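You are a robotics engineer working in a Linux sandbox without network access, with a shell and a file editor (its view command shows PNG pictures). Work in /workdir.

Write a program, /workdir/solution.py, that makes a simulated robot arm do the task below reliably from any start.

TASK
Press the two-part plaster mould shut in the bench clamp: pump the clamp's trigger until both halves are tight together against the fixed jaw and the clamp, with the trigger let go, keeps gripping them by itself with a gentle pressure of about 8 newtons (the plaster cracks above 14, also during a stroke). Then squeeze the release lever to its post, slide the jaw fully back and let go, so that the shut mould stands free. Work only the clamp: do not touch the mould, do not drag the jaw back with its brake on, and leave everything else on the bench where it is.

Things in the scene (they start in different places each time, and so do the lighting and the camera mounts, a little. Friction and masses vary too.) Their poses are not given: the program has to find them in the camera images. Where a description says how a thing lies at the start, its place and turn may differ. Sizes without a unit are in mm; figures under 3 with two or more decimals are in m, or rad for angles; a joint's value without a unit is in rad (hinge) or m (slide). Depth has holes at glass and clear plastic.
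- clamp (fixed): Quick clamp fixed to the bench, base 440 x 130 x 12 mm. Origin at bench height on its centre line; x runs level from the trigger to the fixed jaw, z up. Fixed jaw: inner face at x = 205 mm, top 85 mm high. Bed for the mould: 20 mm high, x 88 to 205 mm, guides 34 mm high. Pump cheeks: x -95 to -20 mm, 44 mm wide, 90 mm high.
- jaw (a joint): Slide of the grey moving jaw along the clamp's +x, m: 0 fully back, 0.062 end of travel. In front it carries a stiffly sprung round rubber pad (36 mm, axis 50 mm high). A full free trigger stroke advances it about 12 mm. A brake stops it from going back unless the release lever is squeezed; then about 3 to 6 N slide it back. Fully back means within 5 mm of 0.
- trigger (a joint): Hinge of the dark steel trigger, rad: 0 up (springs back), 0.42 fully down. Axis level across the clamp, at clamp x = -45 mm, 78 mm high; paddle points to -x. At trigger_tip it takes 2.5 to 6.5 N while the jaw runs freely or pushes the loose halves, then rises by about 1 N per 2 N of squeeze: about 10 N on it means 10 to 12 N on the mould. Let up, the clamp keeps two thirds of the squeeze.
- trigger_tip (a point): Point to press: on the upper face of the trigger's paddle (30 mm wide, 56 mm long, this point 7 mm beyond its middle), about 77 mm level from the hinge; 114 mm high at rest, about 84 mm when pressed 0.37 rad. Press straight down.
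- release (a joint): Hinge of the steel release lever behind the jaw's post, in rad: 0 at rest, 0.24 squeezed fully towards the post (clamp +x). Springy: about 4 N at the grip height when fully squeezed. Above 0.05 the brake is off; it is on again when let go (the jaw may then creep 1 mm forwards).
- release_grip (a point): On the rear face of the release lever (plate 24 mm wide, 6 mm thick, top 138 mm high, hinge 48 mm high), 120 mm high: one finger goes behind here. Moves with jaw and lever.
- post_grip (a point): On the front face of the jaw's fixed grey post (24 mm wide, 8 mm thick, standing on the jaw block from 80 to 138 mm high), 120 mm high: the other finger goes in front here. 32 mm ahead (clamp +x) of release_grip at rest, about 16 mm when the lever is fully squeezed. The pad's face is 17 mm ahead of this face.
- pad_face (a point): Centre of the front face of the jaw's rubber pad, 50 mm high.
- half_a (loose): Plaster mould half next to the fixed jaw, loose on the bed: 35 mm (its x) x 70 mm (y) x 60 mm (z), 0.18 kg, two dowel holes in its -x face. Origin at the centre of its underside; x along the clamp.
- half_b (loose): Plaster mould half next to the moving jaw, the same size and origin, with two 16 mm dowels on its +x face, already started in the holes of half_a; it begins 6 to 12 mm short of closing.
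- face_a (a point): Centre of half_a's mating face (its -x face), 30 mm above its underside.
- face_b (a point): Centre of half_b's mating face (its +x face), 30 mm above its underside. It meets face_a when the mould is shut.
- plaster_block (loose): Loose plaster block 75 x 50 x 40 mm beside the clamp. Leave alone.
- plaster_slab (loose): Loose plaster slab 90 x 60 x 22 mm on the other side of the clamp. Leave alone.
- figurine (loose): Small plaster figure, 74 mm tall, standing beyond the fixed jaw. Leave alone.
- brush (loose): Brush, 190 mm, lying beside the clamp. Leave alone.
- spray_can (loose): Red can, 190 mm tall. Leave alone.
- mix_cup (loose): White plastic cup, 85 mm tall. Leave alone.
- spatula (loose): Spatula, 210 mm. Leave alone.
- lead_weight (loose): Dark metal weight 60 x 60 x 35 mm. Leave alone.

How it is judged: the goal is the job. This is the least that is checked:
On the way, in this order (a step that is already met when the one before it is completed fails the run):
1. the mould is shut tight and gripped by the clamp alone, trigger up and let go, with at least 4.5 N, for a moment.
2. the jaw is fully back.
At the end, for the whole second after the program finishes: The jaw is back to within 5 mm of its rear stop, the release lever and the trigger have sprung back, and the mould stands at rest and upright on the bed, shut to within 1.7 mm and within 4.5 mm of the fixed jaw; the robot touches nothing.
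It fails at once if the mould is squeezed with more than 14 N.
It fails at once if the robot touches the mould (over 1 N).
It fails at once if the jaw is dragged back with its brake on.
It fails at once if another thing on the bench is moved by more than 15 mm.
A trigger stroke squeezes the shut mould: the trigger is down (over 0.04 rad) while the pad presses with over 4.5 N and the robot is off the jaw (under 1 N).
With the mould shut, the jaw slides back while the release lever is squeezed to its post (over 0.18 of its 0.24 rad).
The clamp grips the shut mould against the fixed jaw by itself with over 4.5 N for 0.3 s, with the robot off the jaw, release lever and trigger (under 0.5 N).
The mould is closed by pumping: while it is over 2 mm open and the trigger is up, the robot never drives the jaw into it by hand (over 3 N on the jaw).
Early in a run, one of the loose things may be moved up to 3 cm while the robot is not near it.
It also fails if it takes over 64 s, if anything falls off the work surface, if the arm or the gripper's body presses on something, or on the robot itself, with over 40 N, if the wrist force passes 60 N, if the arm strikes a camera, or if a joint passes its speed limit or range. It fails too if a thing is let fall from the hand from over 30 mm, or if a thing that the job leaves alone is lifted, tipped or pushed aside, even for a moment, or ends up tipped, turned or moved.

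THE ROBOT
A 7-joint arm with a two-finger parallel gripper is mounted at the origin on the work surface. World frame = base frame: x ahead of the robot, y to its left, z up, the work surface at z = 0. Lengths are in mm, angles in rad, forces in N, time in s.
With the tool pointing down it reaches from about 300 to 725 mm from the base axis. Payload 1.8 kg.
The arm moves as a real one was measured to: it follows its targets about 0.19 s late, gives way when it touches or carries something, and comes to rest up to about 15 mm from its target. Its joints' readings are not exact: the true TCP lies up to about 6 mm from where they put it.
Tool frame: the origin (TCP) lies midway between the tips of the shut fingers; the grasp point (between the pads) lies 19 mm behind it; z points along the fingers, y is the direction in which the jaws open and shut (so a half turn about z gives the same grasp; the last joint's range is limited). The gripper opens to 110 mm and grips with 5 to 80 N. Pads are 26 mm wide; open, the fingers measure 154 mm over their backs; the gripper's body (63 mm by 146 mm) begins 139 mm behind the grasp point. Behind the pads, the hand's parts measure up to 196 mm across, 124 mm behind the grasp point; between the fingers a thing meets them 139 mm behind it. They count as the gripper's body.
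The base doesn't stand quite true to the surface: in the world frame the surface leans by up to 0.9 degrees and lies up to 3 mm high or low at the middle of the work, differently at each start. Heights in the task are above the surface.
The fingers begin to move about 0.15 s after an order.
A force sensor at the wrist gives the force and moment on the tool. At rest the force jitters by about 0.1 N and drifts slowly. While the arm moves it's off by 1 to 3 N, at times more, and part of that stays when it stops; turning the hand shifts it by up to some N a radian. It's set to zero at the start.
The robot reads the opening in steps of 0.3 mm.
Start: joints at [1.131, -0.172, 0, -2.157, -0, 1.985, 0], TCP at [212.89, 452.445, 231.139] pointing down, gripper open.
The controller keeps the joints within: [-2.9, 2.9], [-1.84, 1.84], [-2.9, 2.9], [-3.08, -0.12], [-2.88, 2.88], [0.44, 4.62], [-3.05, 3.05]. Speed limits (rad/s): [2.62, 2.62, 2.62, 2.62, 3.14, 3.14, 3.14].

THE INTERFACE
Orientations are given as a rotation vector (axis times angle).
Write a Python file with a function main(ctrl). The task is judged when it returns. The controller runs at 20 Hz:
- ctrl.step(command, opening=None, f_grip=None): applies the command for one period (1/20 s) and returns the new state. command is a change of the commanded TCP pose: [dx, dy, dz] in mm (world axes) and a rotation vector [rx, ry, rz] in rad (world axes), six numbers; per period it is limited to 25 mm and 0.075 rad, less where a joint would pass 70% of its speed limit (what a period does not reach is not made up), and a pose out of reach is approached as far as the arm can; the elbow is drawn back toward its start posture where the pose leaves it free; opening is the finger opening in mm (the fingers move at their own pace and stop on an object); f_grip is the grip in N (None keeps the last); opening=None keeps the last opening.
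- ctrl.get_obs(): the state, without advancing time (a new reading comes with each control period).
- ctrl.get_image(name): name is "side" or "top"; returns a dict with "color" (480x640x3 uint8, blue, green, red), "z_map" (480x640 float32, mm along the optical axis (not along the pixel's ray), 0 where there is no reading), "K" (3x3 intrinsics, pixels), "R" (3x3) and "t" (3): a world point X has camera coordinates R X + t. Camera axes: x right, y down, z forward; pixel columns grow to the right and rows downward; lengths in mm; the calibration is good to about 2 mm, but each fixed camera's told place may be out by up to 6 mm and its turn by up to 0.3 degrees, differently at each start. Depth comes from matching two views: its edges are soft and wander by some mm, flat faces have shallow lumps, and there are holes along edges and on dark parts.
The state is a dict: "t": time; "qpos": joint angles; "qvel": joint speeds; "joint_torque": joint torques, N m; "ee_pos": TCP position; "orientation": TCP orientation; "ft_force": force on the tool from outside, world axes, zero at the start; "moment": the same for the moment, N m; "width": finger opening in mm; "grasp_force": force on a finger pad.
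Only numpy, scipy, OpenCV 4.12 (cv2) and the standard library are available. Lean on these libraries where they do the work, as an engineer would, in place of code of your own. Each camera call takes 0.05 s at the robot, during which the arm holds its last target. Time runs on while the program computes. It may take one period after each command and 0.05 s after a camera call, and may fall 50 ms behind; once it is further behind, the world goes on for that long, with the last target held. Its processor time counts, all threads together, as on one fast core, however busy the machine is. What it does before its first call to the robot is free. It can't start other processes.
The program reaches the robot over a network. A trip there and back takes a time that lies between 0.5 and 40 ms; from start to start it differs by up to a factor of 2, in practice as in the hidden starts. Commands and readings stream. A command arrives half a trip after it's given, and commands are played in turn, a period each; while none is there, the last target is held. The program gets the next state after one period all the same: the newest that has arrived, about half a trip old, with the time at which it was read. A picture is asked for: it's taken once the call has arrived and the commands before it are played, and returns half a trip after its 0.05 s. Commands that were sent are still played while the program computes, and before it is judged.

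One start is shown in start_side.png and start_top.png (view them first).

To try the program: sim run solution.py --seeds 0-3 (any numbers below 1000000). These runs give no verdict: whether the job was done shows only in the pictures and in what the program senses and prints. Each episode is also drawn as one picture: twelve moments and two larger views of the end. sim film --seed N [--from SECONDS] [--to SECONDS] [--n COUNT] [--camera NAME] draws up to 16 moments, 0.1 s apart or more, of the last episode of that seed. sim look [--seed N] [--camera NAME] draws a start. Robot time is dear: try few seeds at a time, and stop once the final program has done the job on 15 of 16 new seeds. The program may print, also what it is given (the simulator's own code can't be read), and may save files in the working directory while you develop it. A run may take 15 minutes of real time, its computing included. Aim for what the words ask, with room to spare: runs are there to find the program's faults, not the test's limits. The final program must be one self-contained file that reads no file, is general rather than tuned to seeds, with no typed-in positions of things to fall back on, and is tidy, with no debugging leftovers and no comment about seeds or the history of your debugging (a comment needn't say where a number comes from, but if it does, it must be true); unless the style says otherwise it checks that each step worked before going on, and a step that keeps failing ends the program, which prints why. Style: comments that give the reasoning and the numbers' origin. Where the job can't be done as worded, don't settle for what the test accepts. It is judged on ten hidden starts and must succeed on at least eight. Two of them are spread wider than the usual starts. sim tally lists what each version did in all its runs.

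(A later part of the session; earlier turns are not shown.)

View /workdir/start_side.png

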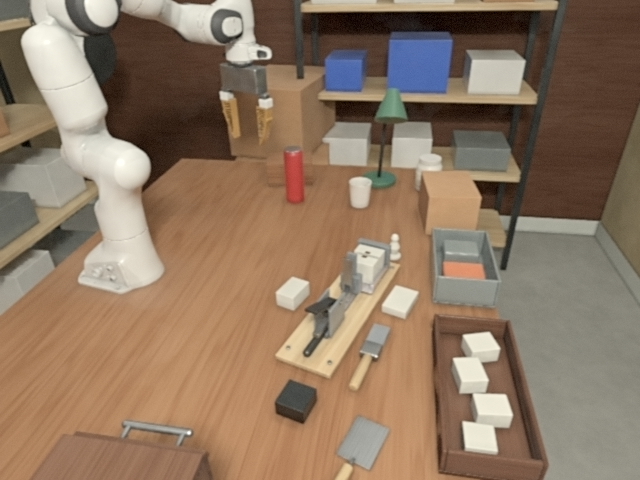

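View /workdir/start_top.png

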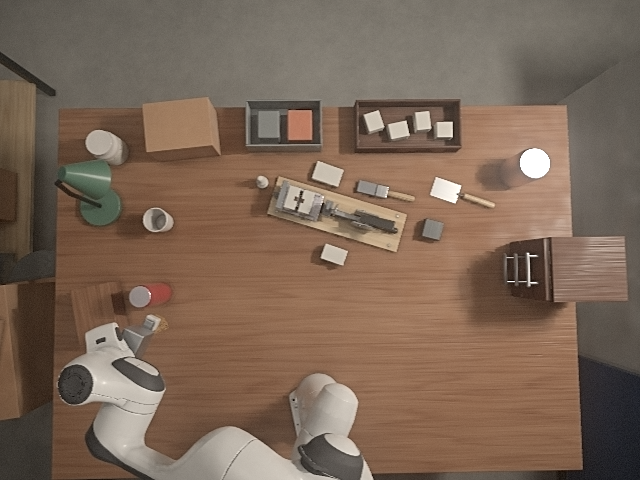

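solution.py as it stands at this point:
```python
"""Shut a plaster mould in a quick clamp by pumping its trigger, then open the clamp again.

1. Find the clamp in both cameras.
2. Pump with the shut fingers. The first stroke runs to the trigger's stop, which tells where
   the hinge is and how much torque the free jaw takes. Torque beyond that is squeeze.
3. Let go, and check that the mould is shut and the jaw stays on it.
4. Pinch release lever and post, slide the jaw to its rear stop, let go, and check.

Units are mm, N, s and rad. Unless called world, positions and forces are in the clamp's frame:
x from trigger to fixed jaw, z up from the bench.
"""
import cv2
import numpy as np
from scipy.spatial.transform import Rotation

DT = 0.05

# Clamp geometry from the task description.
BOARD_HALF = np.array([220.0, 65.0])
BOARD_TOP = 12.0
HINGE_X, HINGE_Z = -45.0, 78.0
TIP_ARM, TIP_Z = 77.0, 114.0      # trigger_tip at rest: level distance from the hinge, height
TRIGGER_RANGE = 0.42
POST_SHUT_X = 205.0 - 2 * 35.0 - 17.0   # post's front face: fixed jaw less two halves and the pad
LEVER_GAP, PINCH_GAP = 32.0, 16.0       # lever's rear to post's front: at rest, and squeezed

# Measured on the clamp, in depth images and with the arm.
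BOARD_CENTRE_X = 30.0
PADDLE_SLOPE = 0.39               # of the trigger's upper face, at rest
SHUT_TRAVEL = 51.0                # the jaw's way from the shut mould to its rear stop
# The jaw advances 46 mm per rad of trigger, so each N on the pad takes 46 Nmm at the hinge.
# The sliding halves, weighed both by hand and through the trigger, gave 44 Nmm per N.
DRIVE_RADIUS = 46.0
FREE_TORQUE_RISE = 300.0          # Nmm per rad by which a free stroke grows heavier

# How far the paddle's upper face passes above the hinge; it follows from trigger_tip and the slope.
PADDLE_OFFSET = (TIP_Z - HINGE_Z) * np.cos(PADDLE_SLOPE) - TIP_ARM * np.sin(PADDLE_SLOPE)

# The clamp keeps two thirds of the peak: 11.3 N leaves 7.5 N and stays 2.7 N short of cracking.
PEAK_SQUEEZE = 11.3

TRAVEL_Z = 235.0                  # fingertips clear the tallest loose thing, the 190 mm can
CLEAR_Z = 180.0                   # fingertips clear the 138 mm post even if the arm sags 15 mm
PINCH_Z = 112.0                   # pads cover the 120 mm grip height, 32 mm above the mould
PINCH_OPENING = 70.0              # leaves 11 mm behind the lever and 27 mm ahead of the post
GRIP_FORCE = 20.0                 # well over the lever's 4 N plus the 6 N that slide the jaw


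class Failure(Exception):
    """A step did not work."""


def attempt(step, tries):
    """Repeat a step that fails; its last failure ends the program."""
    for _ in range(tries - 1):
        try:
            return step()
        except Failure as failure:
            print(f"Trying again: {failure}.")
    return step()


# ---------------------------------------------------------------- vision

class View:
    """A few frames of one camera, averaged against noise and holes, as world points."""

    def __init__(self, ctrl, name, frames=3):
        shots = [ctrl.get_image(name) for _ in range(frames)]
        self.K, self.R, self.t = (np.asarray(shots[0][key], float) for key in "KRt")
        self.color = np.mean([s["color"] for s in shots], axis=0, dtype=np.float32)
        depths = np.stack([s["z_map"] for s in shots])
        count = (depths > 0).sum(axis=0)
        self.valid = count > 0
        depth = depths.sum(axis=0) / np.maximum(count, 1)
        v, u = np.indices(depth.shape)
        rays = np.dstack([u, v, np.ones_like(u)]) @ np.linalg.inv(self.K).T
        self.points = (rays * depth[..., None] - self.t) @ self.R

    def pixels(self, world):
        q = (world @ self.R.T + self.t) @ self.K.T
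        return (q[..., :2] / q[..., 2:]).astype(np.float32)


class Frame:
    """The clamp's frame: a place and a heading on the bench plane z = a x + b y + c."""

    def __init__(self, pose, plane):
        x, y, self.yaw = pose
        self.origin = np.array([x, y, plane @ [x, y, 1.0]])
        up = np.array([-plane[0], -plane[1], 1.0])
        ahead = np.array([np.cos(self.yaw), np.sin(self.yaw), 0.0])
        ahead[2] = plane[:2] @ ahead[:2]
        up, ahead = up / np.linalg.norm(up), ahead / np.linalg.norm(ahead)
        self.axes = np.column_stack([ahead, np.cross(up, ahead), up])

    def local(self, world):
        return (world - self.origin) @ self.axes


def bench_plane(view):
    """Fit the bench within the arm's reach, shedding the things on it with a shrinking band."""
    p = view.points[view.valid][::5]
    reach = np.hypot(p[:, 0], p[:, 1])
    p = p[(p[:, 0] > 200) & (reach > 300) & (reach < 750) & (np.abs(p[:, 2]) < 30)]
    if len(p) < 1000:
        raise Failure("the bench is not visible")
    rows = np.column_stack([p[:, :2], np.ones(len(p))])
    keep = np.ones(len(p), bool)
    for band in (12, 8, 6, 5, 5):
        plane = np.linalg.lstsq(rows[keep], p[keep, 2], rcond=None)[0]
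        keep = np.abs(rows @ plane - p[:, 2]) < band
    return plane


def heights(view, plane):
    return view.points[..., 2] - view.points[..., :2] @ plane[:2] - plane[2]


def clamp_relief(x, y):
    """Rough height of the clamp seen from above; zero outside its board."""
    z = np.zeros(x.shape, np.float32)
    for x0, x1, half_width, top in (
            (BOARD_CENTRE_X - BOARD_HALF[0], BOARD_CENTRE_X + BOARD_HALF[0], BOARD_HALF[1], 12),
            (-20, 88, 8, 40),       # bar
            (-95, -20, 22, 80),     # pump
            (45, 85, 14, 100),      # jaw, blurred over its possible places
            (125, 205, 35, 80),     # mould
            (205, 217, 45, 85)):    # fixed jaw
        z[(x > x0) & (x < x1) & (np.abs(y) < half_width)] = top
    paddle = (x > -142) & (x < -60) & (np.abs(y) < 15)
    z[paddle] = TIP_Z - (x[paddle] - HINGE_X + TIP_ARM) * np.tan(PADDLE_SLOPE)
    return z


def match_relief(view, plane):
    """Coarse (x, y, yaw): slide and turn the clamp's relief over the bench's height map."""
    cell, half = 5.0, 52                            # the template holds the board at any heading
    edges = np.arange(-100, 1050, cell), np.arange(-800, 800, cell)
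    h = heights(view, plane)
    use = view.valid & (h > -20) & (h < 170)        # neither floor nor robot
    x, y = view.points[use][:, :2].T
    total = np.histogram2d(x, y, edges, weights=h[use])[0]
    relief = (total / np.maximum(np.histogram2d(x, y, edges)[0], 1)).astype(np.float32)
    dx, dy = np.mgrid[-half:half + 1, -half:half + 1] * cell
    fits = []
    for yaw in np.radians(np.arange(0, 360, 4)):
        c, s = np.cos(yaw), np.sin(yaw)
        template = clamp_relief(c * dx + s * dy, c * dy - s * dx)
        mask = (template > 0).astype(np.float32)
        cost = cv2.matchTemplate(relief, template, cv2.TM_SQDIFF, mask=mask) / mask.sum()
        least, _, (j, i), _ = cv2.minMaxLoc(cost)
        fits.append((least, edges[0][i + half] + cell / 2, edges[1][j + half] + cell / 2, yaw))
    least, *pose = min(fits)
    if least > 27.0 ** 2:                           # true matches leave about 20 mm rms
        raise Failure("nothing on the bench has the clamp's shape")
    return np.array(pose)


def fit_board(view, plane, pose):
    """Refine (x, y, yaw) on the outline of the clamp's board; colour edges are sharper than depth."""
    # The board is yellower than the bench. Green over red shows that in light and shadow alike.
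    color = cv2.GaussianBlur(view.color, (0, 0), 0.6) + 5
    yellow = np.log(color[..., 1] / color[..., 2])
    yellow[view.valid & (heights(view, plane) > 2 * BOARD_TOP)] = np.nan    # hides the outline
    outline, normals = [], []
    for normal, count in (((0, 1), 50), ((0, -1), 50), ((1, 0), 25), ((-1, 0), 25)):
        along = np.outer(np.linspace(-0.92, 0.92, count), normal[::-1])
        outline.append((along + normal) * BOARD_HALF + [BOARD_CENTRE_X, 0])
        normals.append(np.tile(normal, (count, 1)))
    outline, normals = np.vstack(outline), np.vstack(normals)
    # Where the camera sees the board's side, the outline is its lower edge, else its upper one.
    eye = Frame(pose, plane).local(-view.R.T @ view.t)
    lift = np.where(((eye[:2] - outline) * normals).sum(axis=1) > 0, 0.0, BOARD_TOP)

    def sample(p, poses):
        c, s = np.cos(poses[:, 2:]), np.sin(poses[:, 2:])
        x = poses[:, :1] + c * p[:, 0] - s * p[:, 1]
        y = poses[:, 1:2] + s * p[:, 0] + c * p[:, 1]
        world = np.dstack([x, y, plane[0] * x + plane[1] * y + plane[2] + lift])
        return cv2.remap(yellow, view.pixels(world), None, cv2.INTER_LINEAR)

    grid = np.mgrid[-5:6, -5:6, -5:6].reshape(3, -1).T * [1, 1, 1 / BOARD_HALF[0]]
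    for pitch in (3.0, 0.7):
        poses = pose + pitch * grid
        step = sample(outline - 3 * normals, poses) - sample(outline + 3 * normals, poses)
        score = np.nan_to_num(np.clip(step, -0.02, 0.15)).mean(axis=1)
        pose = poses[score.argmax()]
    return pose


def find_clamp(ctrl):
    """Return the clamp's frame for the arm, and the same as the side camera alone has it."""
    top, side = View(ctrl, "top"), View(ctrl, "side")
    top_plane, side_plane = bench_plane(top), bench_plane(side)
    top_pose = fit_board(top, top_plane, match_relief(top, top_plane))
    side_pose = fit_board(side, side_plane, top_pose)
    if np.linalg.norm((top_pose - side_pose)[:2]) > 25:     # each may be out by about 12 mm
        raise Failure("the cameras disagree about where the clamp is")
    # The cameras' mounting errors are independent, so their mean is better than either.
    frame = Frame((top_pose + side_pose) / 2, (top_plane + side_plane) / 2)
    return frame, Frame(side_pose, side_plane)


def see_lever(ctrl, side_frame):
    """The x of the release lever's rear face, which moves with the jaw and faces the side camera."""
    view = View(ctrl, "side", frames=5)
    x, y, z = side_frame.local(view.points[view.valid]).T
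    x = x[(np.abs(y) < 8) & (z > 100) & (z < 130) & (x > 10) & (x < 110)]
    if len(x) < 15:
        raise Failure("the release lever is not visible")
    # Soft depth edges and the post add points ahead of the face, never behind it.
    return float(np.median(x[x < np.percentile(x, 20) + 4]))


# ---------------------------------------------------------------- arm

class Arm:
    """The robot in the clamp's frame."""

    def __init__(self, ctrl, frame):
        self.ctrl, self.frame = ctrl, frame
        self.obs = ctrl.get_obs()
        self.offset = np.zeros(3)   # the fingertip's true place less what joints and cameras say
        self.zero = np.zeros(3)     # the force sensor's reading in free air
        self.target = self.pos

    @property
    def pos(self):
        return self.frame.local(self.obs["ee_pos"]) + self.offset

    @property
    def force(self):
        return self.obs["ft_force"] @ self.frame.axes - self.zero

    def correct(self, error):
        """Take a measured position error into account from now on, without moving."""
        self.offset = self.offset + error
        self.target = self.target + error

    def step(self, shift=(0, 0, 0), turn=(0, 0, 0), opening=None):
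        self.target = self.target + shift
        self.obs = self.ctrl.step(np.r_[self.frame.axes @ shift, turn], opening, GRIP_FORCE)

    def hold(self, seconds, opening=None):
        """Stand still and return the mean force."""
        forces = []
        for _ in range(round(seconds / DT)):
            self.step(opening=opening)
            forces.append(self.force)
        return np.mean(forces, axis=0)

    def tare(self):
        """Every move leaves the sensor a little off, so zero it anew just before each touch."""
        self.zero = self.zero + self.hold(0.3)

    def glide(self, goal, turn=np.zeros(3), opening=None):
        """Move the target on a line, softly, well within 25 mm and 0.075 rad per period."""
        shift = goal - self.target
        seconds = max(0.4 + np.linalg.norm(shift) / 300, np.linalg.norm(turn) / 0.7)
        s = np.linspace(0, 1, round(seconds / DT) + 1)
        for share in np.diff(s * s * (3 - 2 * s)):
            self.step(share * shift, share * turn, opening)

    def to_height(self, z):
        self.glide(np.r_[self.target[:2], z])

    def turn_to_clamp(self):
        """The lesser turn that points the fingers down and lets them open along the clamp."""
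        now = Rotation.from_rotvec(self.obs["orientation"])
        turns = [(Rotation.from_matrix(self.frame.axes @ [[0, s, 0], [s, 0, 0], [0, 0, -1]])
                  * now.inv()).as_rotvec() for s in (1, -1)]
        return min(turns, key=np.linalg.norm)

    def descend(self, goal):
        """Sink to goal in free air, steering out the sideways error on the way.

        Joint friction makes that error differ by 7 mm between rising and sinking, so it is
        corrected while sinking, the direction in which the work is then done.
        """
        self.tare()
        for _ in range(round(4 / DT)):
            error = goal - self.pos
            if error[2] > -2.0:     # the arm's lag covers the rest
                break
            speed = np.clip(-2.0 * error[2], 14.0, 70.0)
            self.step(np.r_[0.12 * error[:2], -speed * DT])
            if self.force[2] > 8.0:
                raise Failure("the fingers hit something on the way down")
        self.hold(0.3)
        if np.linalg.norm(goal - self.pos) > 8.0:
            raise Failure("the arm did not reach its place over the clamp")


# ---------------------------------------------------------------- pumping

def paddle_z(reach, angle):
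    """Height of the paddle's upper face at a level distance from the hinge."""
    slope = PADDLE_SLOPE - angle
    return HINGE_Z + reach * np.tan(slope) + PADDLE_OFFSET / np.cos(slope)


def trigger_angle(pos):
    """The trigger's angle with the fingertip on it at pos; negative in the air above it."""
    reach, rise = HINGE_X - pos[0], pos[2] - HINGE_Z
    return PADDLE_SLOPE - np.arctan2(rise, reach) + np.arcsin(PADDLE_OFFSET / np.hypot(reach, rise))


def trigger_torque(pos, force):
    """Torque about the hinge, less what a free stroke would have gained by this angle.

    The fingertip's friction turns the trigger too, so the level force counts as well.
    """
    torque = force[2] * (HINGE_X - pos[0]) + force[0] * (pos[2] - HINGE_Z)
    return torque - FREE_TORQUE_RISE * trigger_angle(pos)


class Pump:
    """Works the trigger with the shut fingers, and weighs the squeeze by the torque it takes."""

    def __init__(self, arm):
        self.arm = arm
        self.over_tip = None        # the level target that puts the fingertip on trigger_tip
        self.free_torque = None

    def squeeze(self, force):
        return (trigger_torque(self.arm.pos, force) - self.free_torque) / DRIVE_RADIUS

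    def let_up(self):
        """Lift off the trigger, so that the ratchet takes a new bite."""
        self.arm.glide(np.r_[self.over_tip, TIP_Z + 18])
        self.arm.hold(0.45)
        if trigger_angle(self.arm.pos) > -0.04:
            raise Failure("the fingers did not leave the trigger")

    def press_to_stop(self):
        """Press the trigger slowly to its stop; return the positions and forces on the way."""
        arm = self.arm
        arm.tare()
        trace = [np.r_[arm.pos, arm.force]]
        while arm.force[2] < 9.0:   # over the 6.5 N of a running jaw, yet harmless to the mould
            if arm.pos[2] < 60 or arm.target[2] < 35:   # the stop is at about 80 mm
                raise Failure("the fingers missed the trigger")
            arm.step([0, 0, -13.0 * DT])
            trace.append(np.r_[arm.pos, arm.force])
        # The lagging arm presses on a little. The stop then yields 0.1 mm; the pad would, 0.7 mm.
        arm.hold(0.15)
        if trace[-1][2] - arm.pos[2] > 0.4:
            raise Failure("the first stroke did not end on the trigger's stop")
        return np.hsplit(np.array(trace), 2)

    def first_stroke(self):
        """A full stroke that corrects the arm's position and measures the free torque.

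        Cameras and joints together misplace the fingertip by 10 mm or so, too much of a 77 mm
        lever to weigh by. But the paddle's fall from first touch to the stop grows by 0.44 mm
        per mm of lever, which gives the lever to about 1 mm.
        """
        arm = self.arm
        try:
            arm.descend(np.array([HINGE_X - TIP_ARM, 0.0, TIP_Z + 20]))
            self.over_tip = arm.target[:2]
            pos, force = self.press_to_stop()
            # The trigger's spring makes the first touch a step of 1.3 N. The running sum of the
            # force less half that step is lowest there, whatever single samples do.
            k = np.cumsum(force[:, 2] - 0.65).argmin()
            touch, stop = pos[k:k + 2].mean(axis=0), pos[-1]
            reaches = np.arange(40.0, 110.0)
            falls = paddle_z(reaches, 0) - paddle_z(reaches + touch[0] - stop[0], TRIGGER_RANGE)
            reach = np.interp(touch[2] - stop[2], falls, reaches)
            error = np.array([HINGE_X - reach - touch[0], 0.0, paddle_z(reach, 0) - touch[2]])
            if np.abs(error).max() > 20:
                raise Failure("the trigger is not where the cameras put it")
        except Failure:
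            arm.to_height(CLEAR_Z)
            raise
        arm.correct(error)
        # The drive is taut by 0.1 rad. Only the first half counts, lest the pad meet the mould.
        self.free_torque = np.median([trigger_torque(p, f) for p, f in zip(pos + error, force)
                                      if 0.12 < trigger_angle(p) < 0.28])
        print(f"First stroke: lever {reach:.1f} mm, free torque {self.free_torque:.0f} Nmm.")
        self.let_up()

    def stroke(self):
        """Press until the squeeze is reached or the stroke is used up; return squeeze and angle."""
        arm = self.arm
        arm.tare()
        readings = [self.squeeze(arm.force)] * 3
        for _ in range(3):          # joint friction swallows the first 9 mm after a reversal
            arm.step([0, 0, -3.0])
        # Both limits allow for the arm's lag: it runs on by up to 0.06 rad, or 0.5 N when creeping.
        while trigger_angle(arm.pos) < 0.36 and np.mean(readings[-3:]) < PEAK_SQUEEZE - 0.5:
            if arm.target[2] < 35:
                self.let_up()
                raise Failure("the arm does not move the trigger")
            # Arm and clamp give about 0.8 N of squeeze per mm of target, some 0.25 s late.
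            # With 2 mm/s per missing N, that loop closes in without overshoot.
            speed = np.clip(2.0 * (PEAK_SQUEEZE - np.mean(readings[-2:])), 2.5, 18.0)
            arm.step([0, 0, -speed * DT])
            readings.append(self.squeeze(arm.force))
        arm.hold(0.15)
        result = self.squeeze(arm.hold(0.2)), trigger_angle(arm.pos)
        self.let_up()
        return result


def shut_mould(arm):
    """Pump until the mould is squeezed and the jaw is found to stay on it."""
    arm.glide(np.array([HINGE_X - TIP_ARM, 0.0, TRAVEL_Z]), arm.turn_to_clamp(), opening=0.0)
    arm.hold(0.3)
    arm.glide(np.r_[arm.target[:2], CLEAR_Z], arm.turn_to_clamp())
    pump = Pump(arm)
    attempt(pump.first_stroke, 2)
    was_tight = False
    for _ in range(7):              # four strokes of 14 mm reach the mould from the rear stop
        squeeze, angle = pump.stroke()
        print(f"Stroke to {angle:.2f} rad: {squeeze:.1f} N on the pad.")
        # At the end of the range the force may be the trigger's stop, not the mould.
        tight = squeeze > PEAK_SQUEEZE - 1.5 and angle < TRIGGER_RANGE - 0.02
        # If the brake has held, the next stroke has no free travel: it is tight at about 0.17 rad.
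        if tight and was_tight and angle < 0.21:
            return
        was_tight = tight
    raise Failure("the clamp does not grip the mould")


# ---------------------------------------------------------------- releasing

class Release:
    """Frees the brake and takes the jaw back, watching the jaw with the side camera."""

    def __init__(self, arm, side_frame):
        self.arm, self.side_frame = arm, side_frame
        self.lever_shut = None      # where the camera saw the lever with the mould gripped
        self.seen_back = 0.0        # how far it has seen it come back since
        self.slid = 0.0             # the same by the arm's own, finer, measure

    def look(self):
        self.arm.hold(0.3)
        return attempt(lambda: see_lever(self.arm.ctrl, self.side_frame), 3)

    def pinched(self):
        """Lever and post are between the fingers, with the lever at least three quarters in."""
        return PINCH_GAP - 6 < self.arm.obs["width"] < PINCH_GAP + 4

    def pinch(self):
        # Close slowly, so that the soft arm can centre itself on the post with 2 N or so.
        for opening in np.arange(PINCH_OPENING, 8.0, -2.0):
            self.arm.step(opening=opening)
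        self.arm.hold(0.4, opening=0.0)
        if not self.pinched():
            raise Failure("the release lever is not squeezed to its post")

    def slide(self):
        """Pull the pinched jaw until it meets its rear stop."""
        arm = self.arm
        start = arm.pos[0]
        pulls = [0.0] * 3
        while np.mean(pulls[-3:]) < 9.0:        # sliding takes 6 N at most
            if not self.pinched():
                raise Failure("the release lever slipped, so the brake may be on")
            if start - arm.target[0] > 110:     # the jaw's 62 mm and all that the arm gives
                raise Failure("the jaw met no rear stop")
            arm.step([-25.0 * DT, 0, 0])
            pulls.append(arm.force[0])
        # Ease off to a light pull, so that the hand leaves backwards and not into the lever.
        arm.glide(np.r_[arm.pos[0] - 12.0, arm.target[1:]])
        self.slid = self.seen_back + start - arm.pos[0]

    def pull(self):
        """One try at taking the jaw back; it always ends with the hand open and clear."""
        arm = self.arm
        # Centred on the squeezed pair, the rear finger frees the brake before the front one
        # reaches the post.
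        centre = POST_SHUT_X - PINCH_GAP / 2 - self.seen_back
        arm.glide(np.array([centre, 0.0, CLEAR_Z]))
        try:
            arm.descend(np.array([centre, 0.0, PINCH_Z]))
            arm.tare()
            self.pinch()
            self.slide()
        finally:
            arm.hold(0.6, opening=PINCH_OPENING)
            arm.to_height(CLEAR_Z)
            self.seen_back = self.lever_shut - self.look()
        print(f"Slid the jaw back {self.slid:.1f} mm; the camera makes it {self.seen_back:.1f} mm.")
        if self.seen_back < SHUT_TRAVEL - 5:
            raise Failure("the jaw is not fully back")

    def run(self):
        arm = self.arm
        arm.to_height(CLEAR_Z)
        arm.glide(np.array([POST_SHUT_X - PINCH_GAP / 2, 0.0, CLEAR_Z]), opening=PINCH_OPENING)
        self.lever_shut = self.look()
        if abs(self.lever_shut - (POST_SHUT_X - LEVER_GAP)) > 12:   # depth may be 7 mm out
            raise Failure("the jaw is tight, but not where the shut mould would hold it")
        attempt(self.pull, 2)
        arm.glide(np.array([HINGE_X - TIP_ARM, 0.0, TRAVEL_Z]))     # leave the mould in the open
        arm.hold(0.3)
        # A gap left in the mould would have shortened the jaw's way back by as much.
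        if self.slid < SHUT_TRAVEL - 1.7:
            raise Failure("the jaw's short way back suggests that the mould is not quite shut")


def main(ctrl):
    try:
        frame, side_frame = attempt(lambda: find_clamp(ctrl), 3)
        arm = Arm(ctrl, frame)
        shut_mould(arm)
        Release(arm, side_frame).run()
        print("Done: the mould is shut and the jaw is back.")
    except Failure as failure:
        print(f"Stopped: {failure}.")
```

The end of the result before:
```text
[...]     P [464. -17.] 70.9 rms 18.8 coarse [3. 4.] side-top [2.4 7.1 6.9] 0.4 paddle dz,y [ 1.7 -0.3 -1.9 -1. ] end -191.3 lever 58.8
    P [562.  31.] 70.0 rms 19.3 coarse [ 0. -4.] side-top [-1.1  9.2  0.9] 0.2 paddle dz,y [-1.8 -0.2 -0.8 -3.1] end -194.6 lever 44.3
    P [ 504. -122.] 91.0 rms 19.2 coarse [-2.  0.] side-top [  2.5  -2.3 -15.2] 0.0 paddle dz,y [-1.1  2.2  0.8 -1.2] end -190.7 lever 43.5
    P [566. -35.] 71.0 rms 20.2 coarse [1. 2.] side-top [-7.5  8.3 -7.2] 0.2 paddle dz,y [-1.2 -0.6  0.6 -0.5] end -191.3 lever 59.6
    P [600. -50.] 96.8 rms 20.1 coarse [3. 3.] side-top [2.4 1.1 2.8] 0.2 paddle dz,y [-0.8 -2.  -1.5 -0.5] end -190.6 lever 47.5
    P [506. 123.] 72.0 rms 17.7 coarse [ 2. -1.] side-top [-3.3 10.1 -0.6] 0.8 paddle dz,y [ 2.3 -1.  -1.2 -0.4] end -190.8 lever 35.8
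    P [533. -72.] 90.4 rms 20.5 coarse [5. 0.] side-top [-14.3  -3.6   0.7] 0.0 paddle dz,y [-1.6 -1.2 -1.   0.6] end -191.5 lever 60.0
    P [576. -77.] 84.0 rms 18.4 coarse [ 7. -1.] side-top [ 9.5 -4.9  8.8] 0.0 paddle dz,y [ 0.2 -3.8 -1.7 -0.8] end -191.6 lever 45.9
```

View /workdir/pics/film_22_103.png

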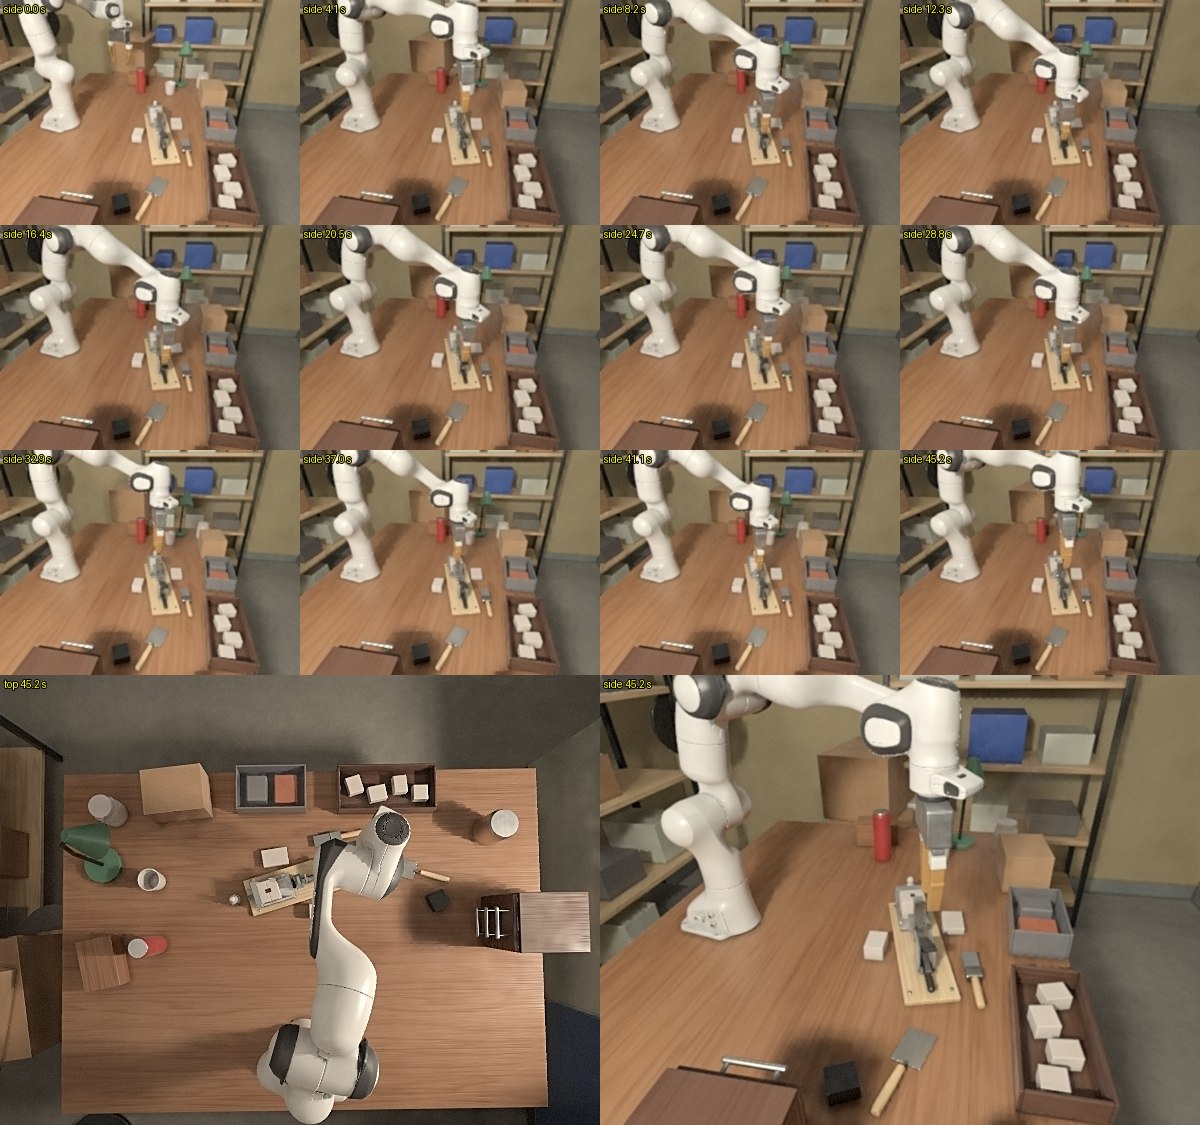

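```bash
cd /workdir; python3 - <<'E'
s=open('solution.py').read()
def rep(a,b):
    global s
    assert s.count(a)==1,a
    s=s.replace(a,b)
a=s.index('    def press_to_stop'); b=s.index('    def first_stroke')
s=s[:a]+'''    def press_to_stop(self, aim):
        """Press the trigger slowly to its stop; return the positions and forces on the way."""
        arm = self.arm
        arm.tare()
        trace = [np.r_[arm.pos, arm.force]]
        # A running jaw takes up to 6.5 N at trigger_tip, so 9 N is normally the stop and is still
        # harmless to the mould. A fingertip that landed nearer the hinge may need a little more.
        for limit in (9.0, 10.5):
            while arm.force[2] < limit:
                if arm.pos[2] < 60 or arm.target[2] < 35:   # the stop is at about 80 mm
                    raise Failure("the fingers missed the trigger")
                steer = STEERING * (aim - arm.pos[:2]) if arm.force[2] < TOUCH else np.zeros(2)
                arm.step(np.r_[steer, -13.0 * DT])
                trace.append(np.r_[arm.pos, arm.force])
            # The lagging arm presses on a little: the stop yields 0.1 mm, the pad would 0.7 mm.
            arm.hold(0.15)
            if trace[-1][2] - arm.pos[2] < 0.4:
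                return np.hsplit(np.array(trace), 2)
        raise Failure("the first stroke did not end on the trigger's stop")

'''+s[b:]
rep('''            arm.descend(np.array([HINGE_X - TIP_ARM, 0.0, TIP_Z + 20]))
            self.over_tip = arm.target[:2]
            pos, force = self.press_to_stop()
            # The trigger's spring makes the first touch a step of 1.3 N. The running sum of the
            # force less half that step is lowest there, whatever single samples do.
            k = np.cumsum(force[:, 2] - 0.65).argmin()
''','''            aim = np.array([HINGE_X - TIP_ARM, 0.0])
            arm.descend(np.r_[aim, TIP_Z + 24])
            pos, force = self.press_to_stop(aim)
            # This running sum turns at the first touch, whatever single samples do.
            k = np.cumsum(force[:, 2] - TOUCH).argmin()
''')
rep('''        arm.correct(error)
''','''        self.over_tip = arm.target[:2]      # once corrected, the same numbers mean the true tip
        arm.correct(error)
''')
rep("np.abs(error).max() > 20","np.abs(error).max() > 25")
rep("misplace the fingertip by 10 mm or so, too much of a 77 mm\n        lever to weigh by. But","misplace the fingertip by up to 15 mm, too much of a 77 mm\n        lever to weigh by. But")
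rep("Only the first half counts, lest the pad meet the mould.","Only the next 6 mm count, lest the pad meet the mould.")
rep("0.12 < trigger_angle(p) < 0.28","0.11 < trigger_angle(p) < 0.23")
rep("0.12 * error[:2]","STEERING * error[:2]")
rep('''that slide the jaw
''','''that slide the jaw
TOUCH = 0.65                      # half of the 1.3 N step with which the trigger's spring begins
STEERING = 0.12                   # share of a sideways error put right per period; slow for the lag
''')
rep("for pitch in (3.0, 0.7):","for pitch in (4.0, 0.8):        # 20 mm either way, then finely")
rep("[:2]) > 25:     #","[:2]) > 27:     #")
rep("27.0 ** 2:                           # true matches leave about 20 mm rms","30.0 ** 2:                           # true matches leave 17 to 21 mm rms")
rep("on the outline of the clamp's board; colour edges are sharper than depth.","on the board's outline; colour edges are sharper than depth edges.")
rep("The x of the release lever's rear face, which moves with the jaw and faces the side camera.","The x of the release lever's rear face, which rides on the jaw and faces the camera.")
open('solution.py','w').write(s)
E
awk 'length>100' solution.py; sim run solution.py --seeds 103;  sim run solution.py --seeds 24; sim run solution.py --seeds 13
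```

```text
seed 103: ran (50.46 s, 0.35 s of it while the program computed)
  peaks (forces smoothed over 0.04 s; joint_speed as a share of its limit): {'wrist_N': 11.25, 'joint_speed': 0.24}
  printed:
    First stroke: lever 65.1 mm, free torque 319 Nmm.
    Stroke to 0.41 rad: 0.7 N on the pad.
    Stroke to 0.37 rad: 9.8 N on the pad.
    Stroke to 0.16 rad: 11.3 N on the pad.
    Stroke to 0.16 rad: 11.2 N on the pad.
    Slid the jaw back 50.9 mm; the camera makes it 49.4 mm.
    Done: the mould is shut and the jaw is back.
seed 103 drawn, picture: /workdir/pics/film_43_103.png
1 run
seed 24: ran (44.43 s, 0.39 s of it while the program computed)
  peaks (forces smoothed over 0.04 s; joint_speed as a share of its limit): {'wrist_N': 12.29, 'joint_speed': 0.23}
  printed:
    First stroke: lever 75.1 mm, free torque 356 Nmm.
    Stroke to 0.38 rad: 5.9 N on the pad.
    Stroke to 0.18 rad: 11.2 N on the pad.
    Stroke to 0.17 rad: 11.2 N on the pad.
    Slid the jaw back 51.0 mm; the camera makes it 50.5 mm.
    Done: the mould is shut and the jaw is back.
seed 24 drawn, picture: /workdir/pics/film_44_24.png
1 run
seed 13: ran (49.33 s, 0.42 s of it while the program computed)
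  peaks (forces smoothed over 0.04 s; joint_speed as a share of its limit): {'wrist_N': 12.18, 'joint_speed': 0.23}
  printed:
    First stroke: lever 73.2 mm, free torque 329 Nmm.
    Stroke to 0.41 rad: -0.8 N on the pad.
    Stroke to 0.41 rad: 3.0 N on the pad.
    Stroke to 0.25 rad: 11.0 N on the pad.
    Stroke to 0.16 rad: 11.3 N on the pad.
    Slid the jaw back 50.9 mm; the camera makes it 53.3 mm.
    Done: the mould is shut and the jaw is back.
seed 13 drawn, picture: /workdir/pics/film_45_13.png
1 run
```

```bash
cd /workdir; sim run solution.py --seeds 200-207 | grep -v drawn
```

```text
seed 200: ran (48.86 s, 0.45 s of it while the program computed)
  peaks (forces smoothed over 0.04 s; joint_speed as a share of its limit): {'wrist_N': 13.47, 'joint_speed': 0.22}
  printed:
    First stroke: lever 77.9 mm, free torque 347 Nmm.
    Stroke to 0.42 rad: 3.4 N on the pad.
    Stroke to 0.42 rad: 2.8 N on the pad.
    Stroke to 0.26 rad: 11.4 N on the pad.
    Stroke to 0.17 rad: 11.1 N on the pad.
    Slid the jaw back 50.9 mm; the camera makes it 51.2 mm.
    Done: the mould is shut and the jaw is back.
seed 201: ran (48.03 s, 0.4 s of it while the program computed)
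  peaks (forces smoothed over 0.04 s; joint_speed as a share of its limit): {'wrist_N': 12.8, 'joint_speed': 0.21}
  printed:
    First stroke: lever 70.9 mm, free torque 324 Nmm.
    Stroke to 0.42 rad: 2.6 N on the pad.
    Stroke to 0.41 rad: 1.9 N on the pad.
    Stroke to 0.21 rad: 11.3 N on the pad.
    Stroke to 0.16 rad: 11.3 N on the pad.
    Slid the jaw back 51.0 mm; the camera makes it 50.1 mm.
    Done: the mould is shut and the jaw is back.
seed 202: ran (44.58 s, 0.34 s of it while the program computed)
  peaks (forces smoothed over 0.04 s; joint_speed as a share of its limit): {'wrist_N': 13.27, 'joint_speed': 0.21}
  printed:
    First stroke: lever 72.8 mm, free torque 316 Nmm.
    Stroke to 0.42 rad: 1.8 N on the pad.
    Stroke to 0.33 rad: 11.2 N on the pad.
    Stroke to 0.15 rad: 11.2 N on the pad.
    Slid the jaw back 50.9 mm; the camera makes it 50.9 mm.
    Done: the mould is shut and the jaw is back.
seed 203: ran (43.44 s, 0.42 s of it while the program computed)
  peaks (forces smoothed over 0.04 s; joint_speed as a share of its limit): {'wrist_N': 11.89, 'joint_speed': 0.27}
  printed:
    First stroke: lever 71.7 mm, free torque 315 Nmm.
    Stroke to 0.40 rad: 3.8 N on the pad.
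    Stroke to 0.24 rad: 11.1 N on the pad.
    Stroke to 0.16 rad: 11.4 N on the pad.
    Slid the jaw back 51.0 mm; the camera makes it 49.1 mm.
    Done: the mould is shut and the jaw is back.
seed 204: ran (50.25 s, 0.38 s of it while the program computed)
  peaks (forces smoothed over 0.04 s; joint_speed as a share of its limit): {'wrist_N': 12.44, 'joint_speed': 0.22}
  printed:
    First stroke: lever 77.2 mm, free torque 344 Nmm.
    Stroke to 0.41 rad: -0.3 N on the pad.
    Stroke to 0.42 rad: 3.1 N on the pad.
    Stroke to 0.24 rad: 11.2 N on the pad.
    Stroke to 0.16 rad: 11.3 N on the pad.
    Slid the jaw back 50.8 mm; the camera makes it 51.7 mm.
    Done: the mould is shut and the jaw is back.
seed 205: ran (44.53 s, 0.4 s of it while the program computed)
  peaks (forces smoothed over 0.04 s; joint_speed as a share of its limit): {'wrist_N': 12.22, 'joint_speed': 0.24}
  printed:
    First stroke: lever 75.7 mm, free torque 324 Nmm.
    Stroke to 0.42 rad: 2.1 N on the pad.
    Stroke to 0.36 rad: 10.6 N on the pad.
    Stroke to 0.16 rad: 11.1 N on the pad.
    Slid the jaw back 51.0 mm; the camera makes it 50.6 mm.
    Done: the mould is shut and the jaw is back.
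seed 206: ran (43.94 s, 0.39 s of it while the program computed)
  peaks (forces smoothed over 0.04 s; joint_speed as a share of its limit): {'wrist_N': 12.56, 'joint_speed': 0.21}
  printed:
    First stroke: lever 76.8 mm, free torque 326 Nmm.
    Stroke to 0.40 rad: 4.1 N on the pad.
    Stroke to 0.18 rad: 11.3 N on the pad.
    Stroke to 0.16 rad: 11.1 N on the pad.
    Slid the jaw back 50.9 mm; the camera makes it 48.9 mm.
    Done: the mould is shut and the jaw is back.
seed 207: ran (45.26 s, 0.42 s of it while the program computed)
  peaks (forces smoothed over 0.04 s; joint_speed as a share of its limit): {'wrist_N': 12.15, 'joint_speed': 0.22}
  printed:
    First stroke: lever 73.9 mm, free torque 334 Nmm.
    Stroke to 0.42 rad: 2.5 N on the pad.
    Stroke to 0.28 rad: 11.3 N on the pad.
    Stroke to 0.16 rad: 11.1 N on the pad.
    Slid the jaw back 51.1 mm; the camera makes it 50.7 mm.
    Done: the mould is shut and the jaw is back.
8 run
```

```bash
cd /workdir; sim run solution.py --seeds 208-215 | grep -v drawn; python3 - <<'E'
import cv2,glob,numpy as np
T=[]
for s in range(200,216):
    im=cv2.imread(glob.glob(f'pics/film_*_{s}.png')[0]);c=im[675+140:675+290,170:400]
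    c=cv2.resize(c,None,fx=2.1,fy=2.1,interpolation=cv2.INTER_CUBIC);cv2.putText(c,str(s),(5,20),0,.7,(255,255,255),2);T.append(c)
cv2.imwrite('pics/ends.png',np.vstack([np.hstack(T[i:i+4]) for i in range(0,16,4)]))
E
```

View /workdir/pics/ends.png

```text
seed 208: ran (50.03 s, 0.4 s of it while the program computed)
  peaks (forces smoothed over 0.04 s; joint_speed as a share of its limit): {'wrist_N': 12.89, 'joint_speed': 0.19}
  printed:
    First stroke: lever 76.8 mm, free torque 349 Nmm.
    Stroke to 0.42 rad: 1.3 N on the pad.
    Stroke to 0.42 rad: 1.3 N on the pad.
    Stroke to 0.26 rad: 11.3 N on the pad.
    Stroke to 0.16 rad: 11.2 N on the pad.
    Slid the jaw back 50.9 mm; the camera makes it 50.3 mm.
    Done: the mould is shut and the jaw is back.
seed 209: ran (48.74 s, 0.4 s of it while the program computed)
  peaks (forces smoothed over 0.04 s; joint_speed as a share of its limit): {'wrist_N': 13.28, 'joint_speed': 0.26}
  printed:
    First stroke: lever 77.0 mm, free torque 332 Nmm.
    Stroke to 0.42 rad: 2.7 N on the pad.
    Stroke to 0.41 rad: 2.2 N on the pad.
    Stroke to 0.28 rad: 11.2 N on the pad.
    Stroke to 0.16 rad: 11.3 N on the pad.
    Slid the jaw back 51.0 mm; the camera makes it 52.8 mm.
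    Done: the mould is shut and the jaw is back.
seed 210: ran (44.93 s, 0.38 s of it while the program computed)
  peaks (forces smoothed over 0.04 s; joint_speed as a share of its limit): {'wrist_N': 11.75, 'joint_speed': 0.24}
  printed:
    First stroke: lever 81.3 mm, free torque 344 Nmm.
    Stroke to 0.39 rad: 4.9 N on the pad.
    Stroke to 0.17 rad: 11.0 N on the pad.
    Stroke to 0.16 rad: 11.0 N on the pad.
    Slid the jaw back 50.9 mm; the camera makes it 50.0 mm.
    Done: the mould is shut and the jaw is back.
seed 211: ran (45.33 s, 0.4 s of it while the program computed)
  peaks (forces smoothed over 0.04 s; joint_speed as a share of its limit): {'wrist_N': 12.47, 'joint_speed': 0.22}
  printed:
    First stroke: lever 75.8 mm, free torque 358 Nmm.
    Stroke to 0.42 rad: 0.0 N on the pad.
    Stroke to 0.33 rad: 11.0 N on the pad.
    Stroke to 0.17 rad: 11.2 N on the pad.
    Slid the jaw back 51.1 mm; the camera makes it 52.1 mm.
    Done: the mould is shut and the jaw is back.
seed 212: ran (45.03 s, 0.39 s of it while the program computed)
  peaks (forces smoothed over 0.04 s; joint_speed as a share of its limit): {'wrist_N': 12.88, 'joint_speed': 0.2}
  printed:
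    First stroke: lever 78.2 mm, free torque 350 Nmm.
    Stroke to 0.41 rad: 1.7 N on the pad.
    Stroke to 0.31 rad: 11.2 N on the pad.
    Stroke to 0.17 rad: 11.3 N on the pad.
    Slid the jaw back 51.0 mm; the camera makes it 50.6 mm.
    Done: the mould is shut and the jaw is back.
seed 213: ran (48.37 s, 0.58 s of it while the program computed)
  peaks (forces smoothed over 0.04 s; joint_speed as a share of its limit): {'wrist_N': 13.44, 'joint_speed': 0.22}
  printed:
    First stroke: lever 77.9 mm, free torque 364 Nmm.
    Stroke to 0.41 rad: 1.3 N on the pad.
    Stroke to 0.40 rad: 4.9 N on the pad.
    Stroke to 0.18 rad: 11.0 N on the pad.
    Stroke to 0.17 rad: 11.2 N on the pad.
    Slid the jaw back 51.0 mm; the camera makes it 50.4 mm.
    Done: the mould is shut and the jaw is back.
seed 214: ran (44.83 s, 0.35 s of it while the program computed)
  peaks (forces smoothed over 0.04 s; joint_speed as a share of its limit): {'wrist_N': 12.11, 'joint_speed': 0.18}
  printed:
    First stroke: lever 77.8 mm, free torque 334 Nmm.
    Stroke to 0.39 rad: 5.9 N on the pad.
    Stroke to 0.18 rad: 11.2 N on the pad.
    Stroke to 0.16 rad: 11.3 N on the pad.
    Slid the jaw back 51.1 mm; the camera makes it 49.8 mm.
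    Done: the mould is shut and the jaw is back.
seed 215: ran (49.07 s, 0.43 s of it while the program computed)
  peaks (forces smoothed over 0.04 s; joint_speed as a share of its limit): {'wrist_N': 12.23, 'joint_speed': 0.21}
  printed:
    First stroke: lever 72.5 mm, free torque 341 Nmm.
    Stroke to 0.42 rad: -0.5 N on the pad.
    Stroke to 0.41 rad: 2.0 N on the pad.
    Stroke to 0.19 rad: 11.7 N on the pad.
    Stroke to 0.17 rad: 11.0 N on the pad.
    Slid the jaw back 51.0 mm; the camera makes it 51.6 mm.
    Done: the mould is shut and the jaw is back.
8 run
```

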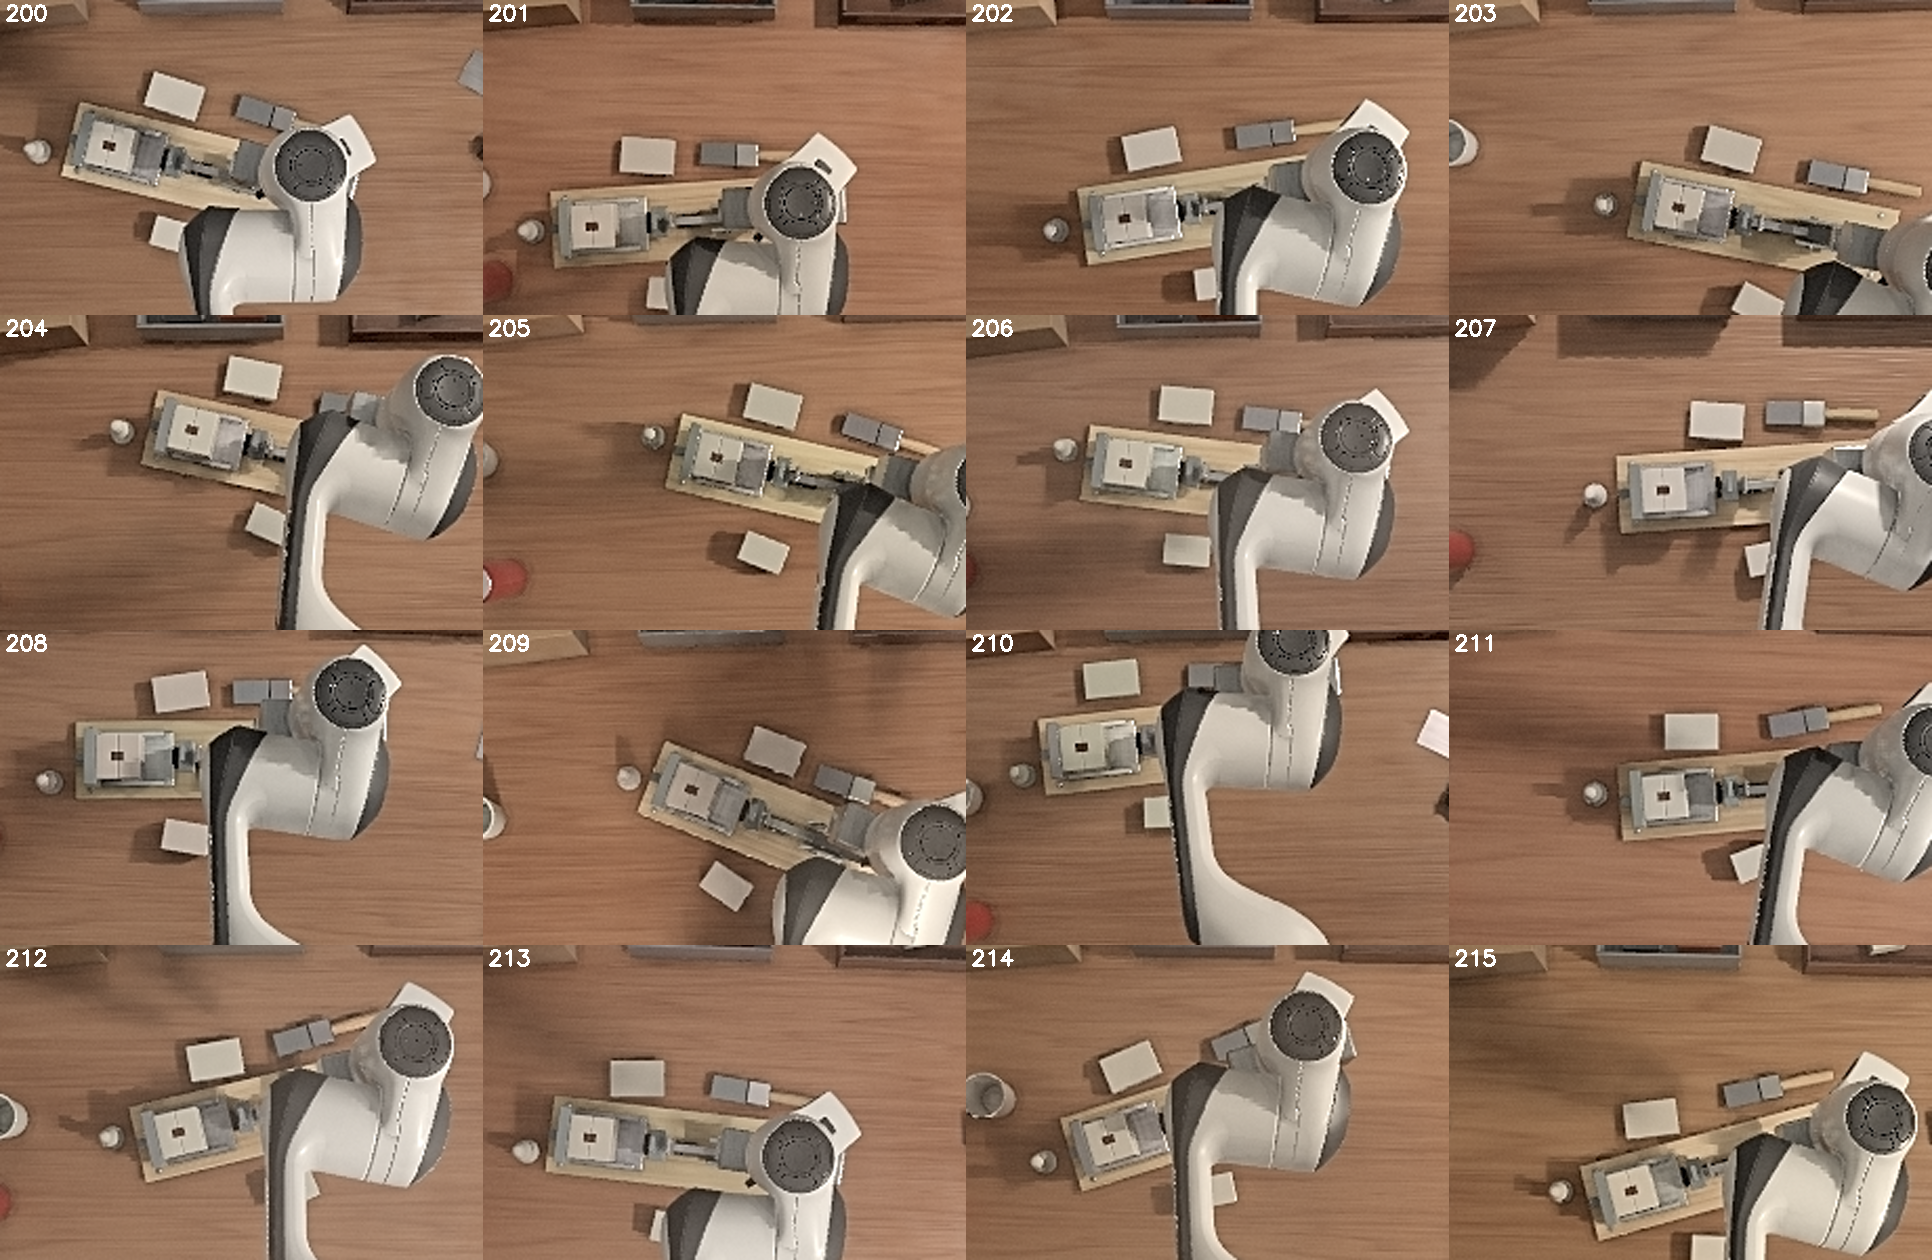

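```bash
cd /workdir; sim tally | tail -30; sed -n 1,62p solution.py; grep -nE "open\(|seed|pickle|print" solution.py; python3 -m pyflakes solution.py 2>&1 | head
```

```text
version 1, cap.py: 6 runs, on seeds 0-5; peak wrist force 0 N, highest fall 0 mm, largest shift of a thing to be left alone 0 mm
version 2, ex1.py: 1 runs, on seeds 0; peak wrist force 12 N, highest fall 0 mm, largest shift of a thing to be left alone 0 mm
version 3, dev.py: 2 runs, on seeds 0-1; peak wrist force 15 N, highest fall 0 mm, largest shift of a thing to be left alone 0 mm
version 4, dev.py: 2 runs, on seeds 0-1; peak wrist force 14 N, highest fall 0 mm, largest shift of a thing to be left alone 0 mm
version 5, dev.py: 1 runs, on seeds 0; peak wrist force 11 N, highest fall 0 mm, largest shift of a thing to be left alone 0 mm
version 6, dev.py: 1 runs, on seeds 0; peak wrist force 16 N, highest fall 0 mm, largest shift of a thing to be left alone 0 mm
version 7, dev.py: 4 runs, on seeds 2-5; peak wrist force 13 N, highest fall 0 mm, largest shift of a thing to be left alone 0 mm
version 8, dev.py: 1 runs, on seeds 2; peak wrist force 13 N, highest fall 0 mm, largest shift of a thing to be left alone 0 mm
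version 9, solution.py: 4 runs, on seeds 100-103; peak wrist force 13 N, highest fall 0 mm, largest shift of a thing to be left alone 0 mm
version 10, dev.py: 20 runs, on seeds 10-25,100-103; peak wrist force 0 N, highest fall 0 mm, largest shift of a thing to be left alone 0 mm
version 11, solution.py as it stands: 19 runs, on seeds 13,24,103,200-215; peak wrist force 14 N, highest fall 0 mm, largest shift of a thing to be left alone 0 mm
"""Shut a plaster mould in a quick clamp by pumping its trigger, then open the clamp again.

1. Find the clamp in both cameras.
2. Pump with the shut fingers. The first stroke runs to the trigger's stop, which tells where
   the hinge is and how much torque the free jaw takes. Torque beyond that is squeeze.
3. Let go, and check that the mould is shut and the jaw stays on it.
4. Pinch release lever and post, slide the jaw to its rear stop, let go, and check.

Units are mm, N, s and rad. Unless called world, positions and forces are in the clamp's frame:
x from trigger to fixed jaw, z up from the bench.
"""
import cv2
import numpy as np
from scipy.spatial.transform import Rotation

DT = 0.05

# Clamp geometry from the task description.
BOARD_HALF = np.array([220.0, 65.0])
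BOARD_TOP = 12.0
HINGE_X, HINGE_Z = -45.0, 78.0
TIP_ARM, TIP_Z = 77.0, 114.0      # trigger_tip at rest: level distance from the hinge, height
TRIGGER_RANGE = 0.42
POST_SHUT_X = 205.0 - 2 * 35.0 - 17.0   # post's front face: fixed jaw less two halves and the pad
LEVER_GAP, PINCH_GAP = 32.0, 16.0       # lever's rear to post's front: at rest, and squeezed

# Measured on the clamp, in depth images and with the arm.
BOARD_CENTRE_X = 30.0
PADDLE_SLOPE = 0.39               # of the trigger's upper face, at rest
SHUT_TRAVEL = 51.0                # the jaw's way from the shut mould to its rear stop
# The jaw advances 46 mm per rad of trigger, so each N on the pad takes 46 Nmm at the hinge.
# The sliding halves, weighed both by hand and through the trigger, gave 44 Nmm per N.
DRIVE_RADIUS = 46.0
FREE_TORQUE_RISE = 300.0          # Nmm per rad by which a free stroke grows heavier

# How far the paddle's upper face passes above the hinge; it follows from trigger_tip and the slope.
PADDLE_OFFSET = (TIP_Z - HINGE_Z) * np.cos(PADDLE_SLOPE) - TIP_ARM * np.sin(PADDLE_SLOPE)

# The clamp keeps two thirds of the peak: 11.3 N leaves 7.5 N and stays 2.7 N short of cracking.
PEAK_SQUEEZE = 11.3

TRAVEL_Z = 235.0                  # fingertips clear the tallest loose thing, the 190 mm can
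CLEAR_Z = 180.0                   # fingertips clear the 138 mm post even if the arm sags 15 mm
PINCH_Z = 112.0                   # pads cover the 120 mm grip height, 32 mm above the mould
PINCH_OPENING = 70.0              # leaves 11 mm behind the lever and 27 mm ahead of the post
GRIP_FORCE = 20.0                 # well over the lever's 4 N plus the 6 N that slide the jaw
TOUCH = 0.65                      # half of the 1.3 N step with which the trigger's spring begins
STEERING = 0.12                   # share of a sideways error put right per period; slow for the lag


class Failure(Exception):
    """A step did not work."""


def attempt(step, tries):
    """Repeat a step that fails; its last failure ends the program."""
    for _ in range(tries - 1):
        try:
            return step()
        except Failure as failure:
            print(f"Trying again: {failure}.")
    return step()
61:            print(f"Trying again: {failure}.")
387:        print(f"First stroke: lever {reach:.1f} mm, free torque {self.free_torque:.0f} Nmm.")
423:        print(f"Stroke to {angle:.2f} rad: {squeeze:.1f} N on the pad.")
492:        print(f"Slid the jaw back {self.slid:.1f} mm; the camera makes it {self.seen_back:.1f} mm.")
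517:        print("Done: the mould is shut and the jaw is back.")
519:        print(f"Stopped: {failure}.")
```

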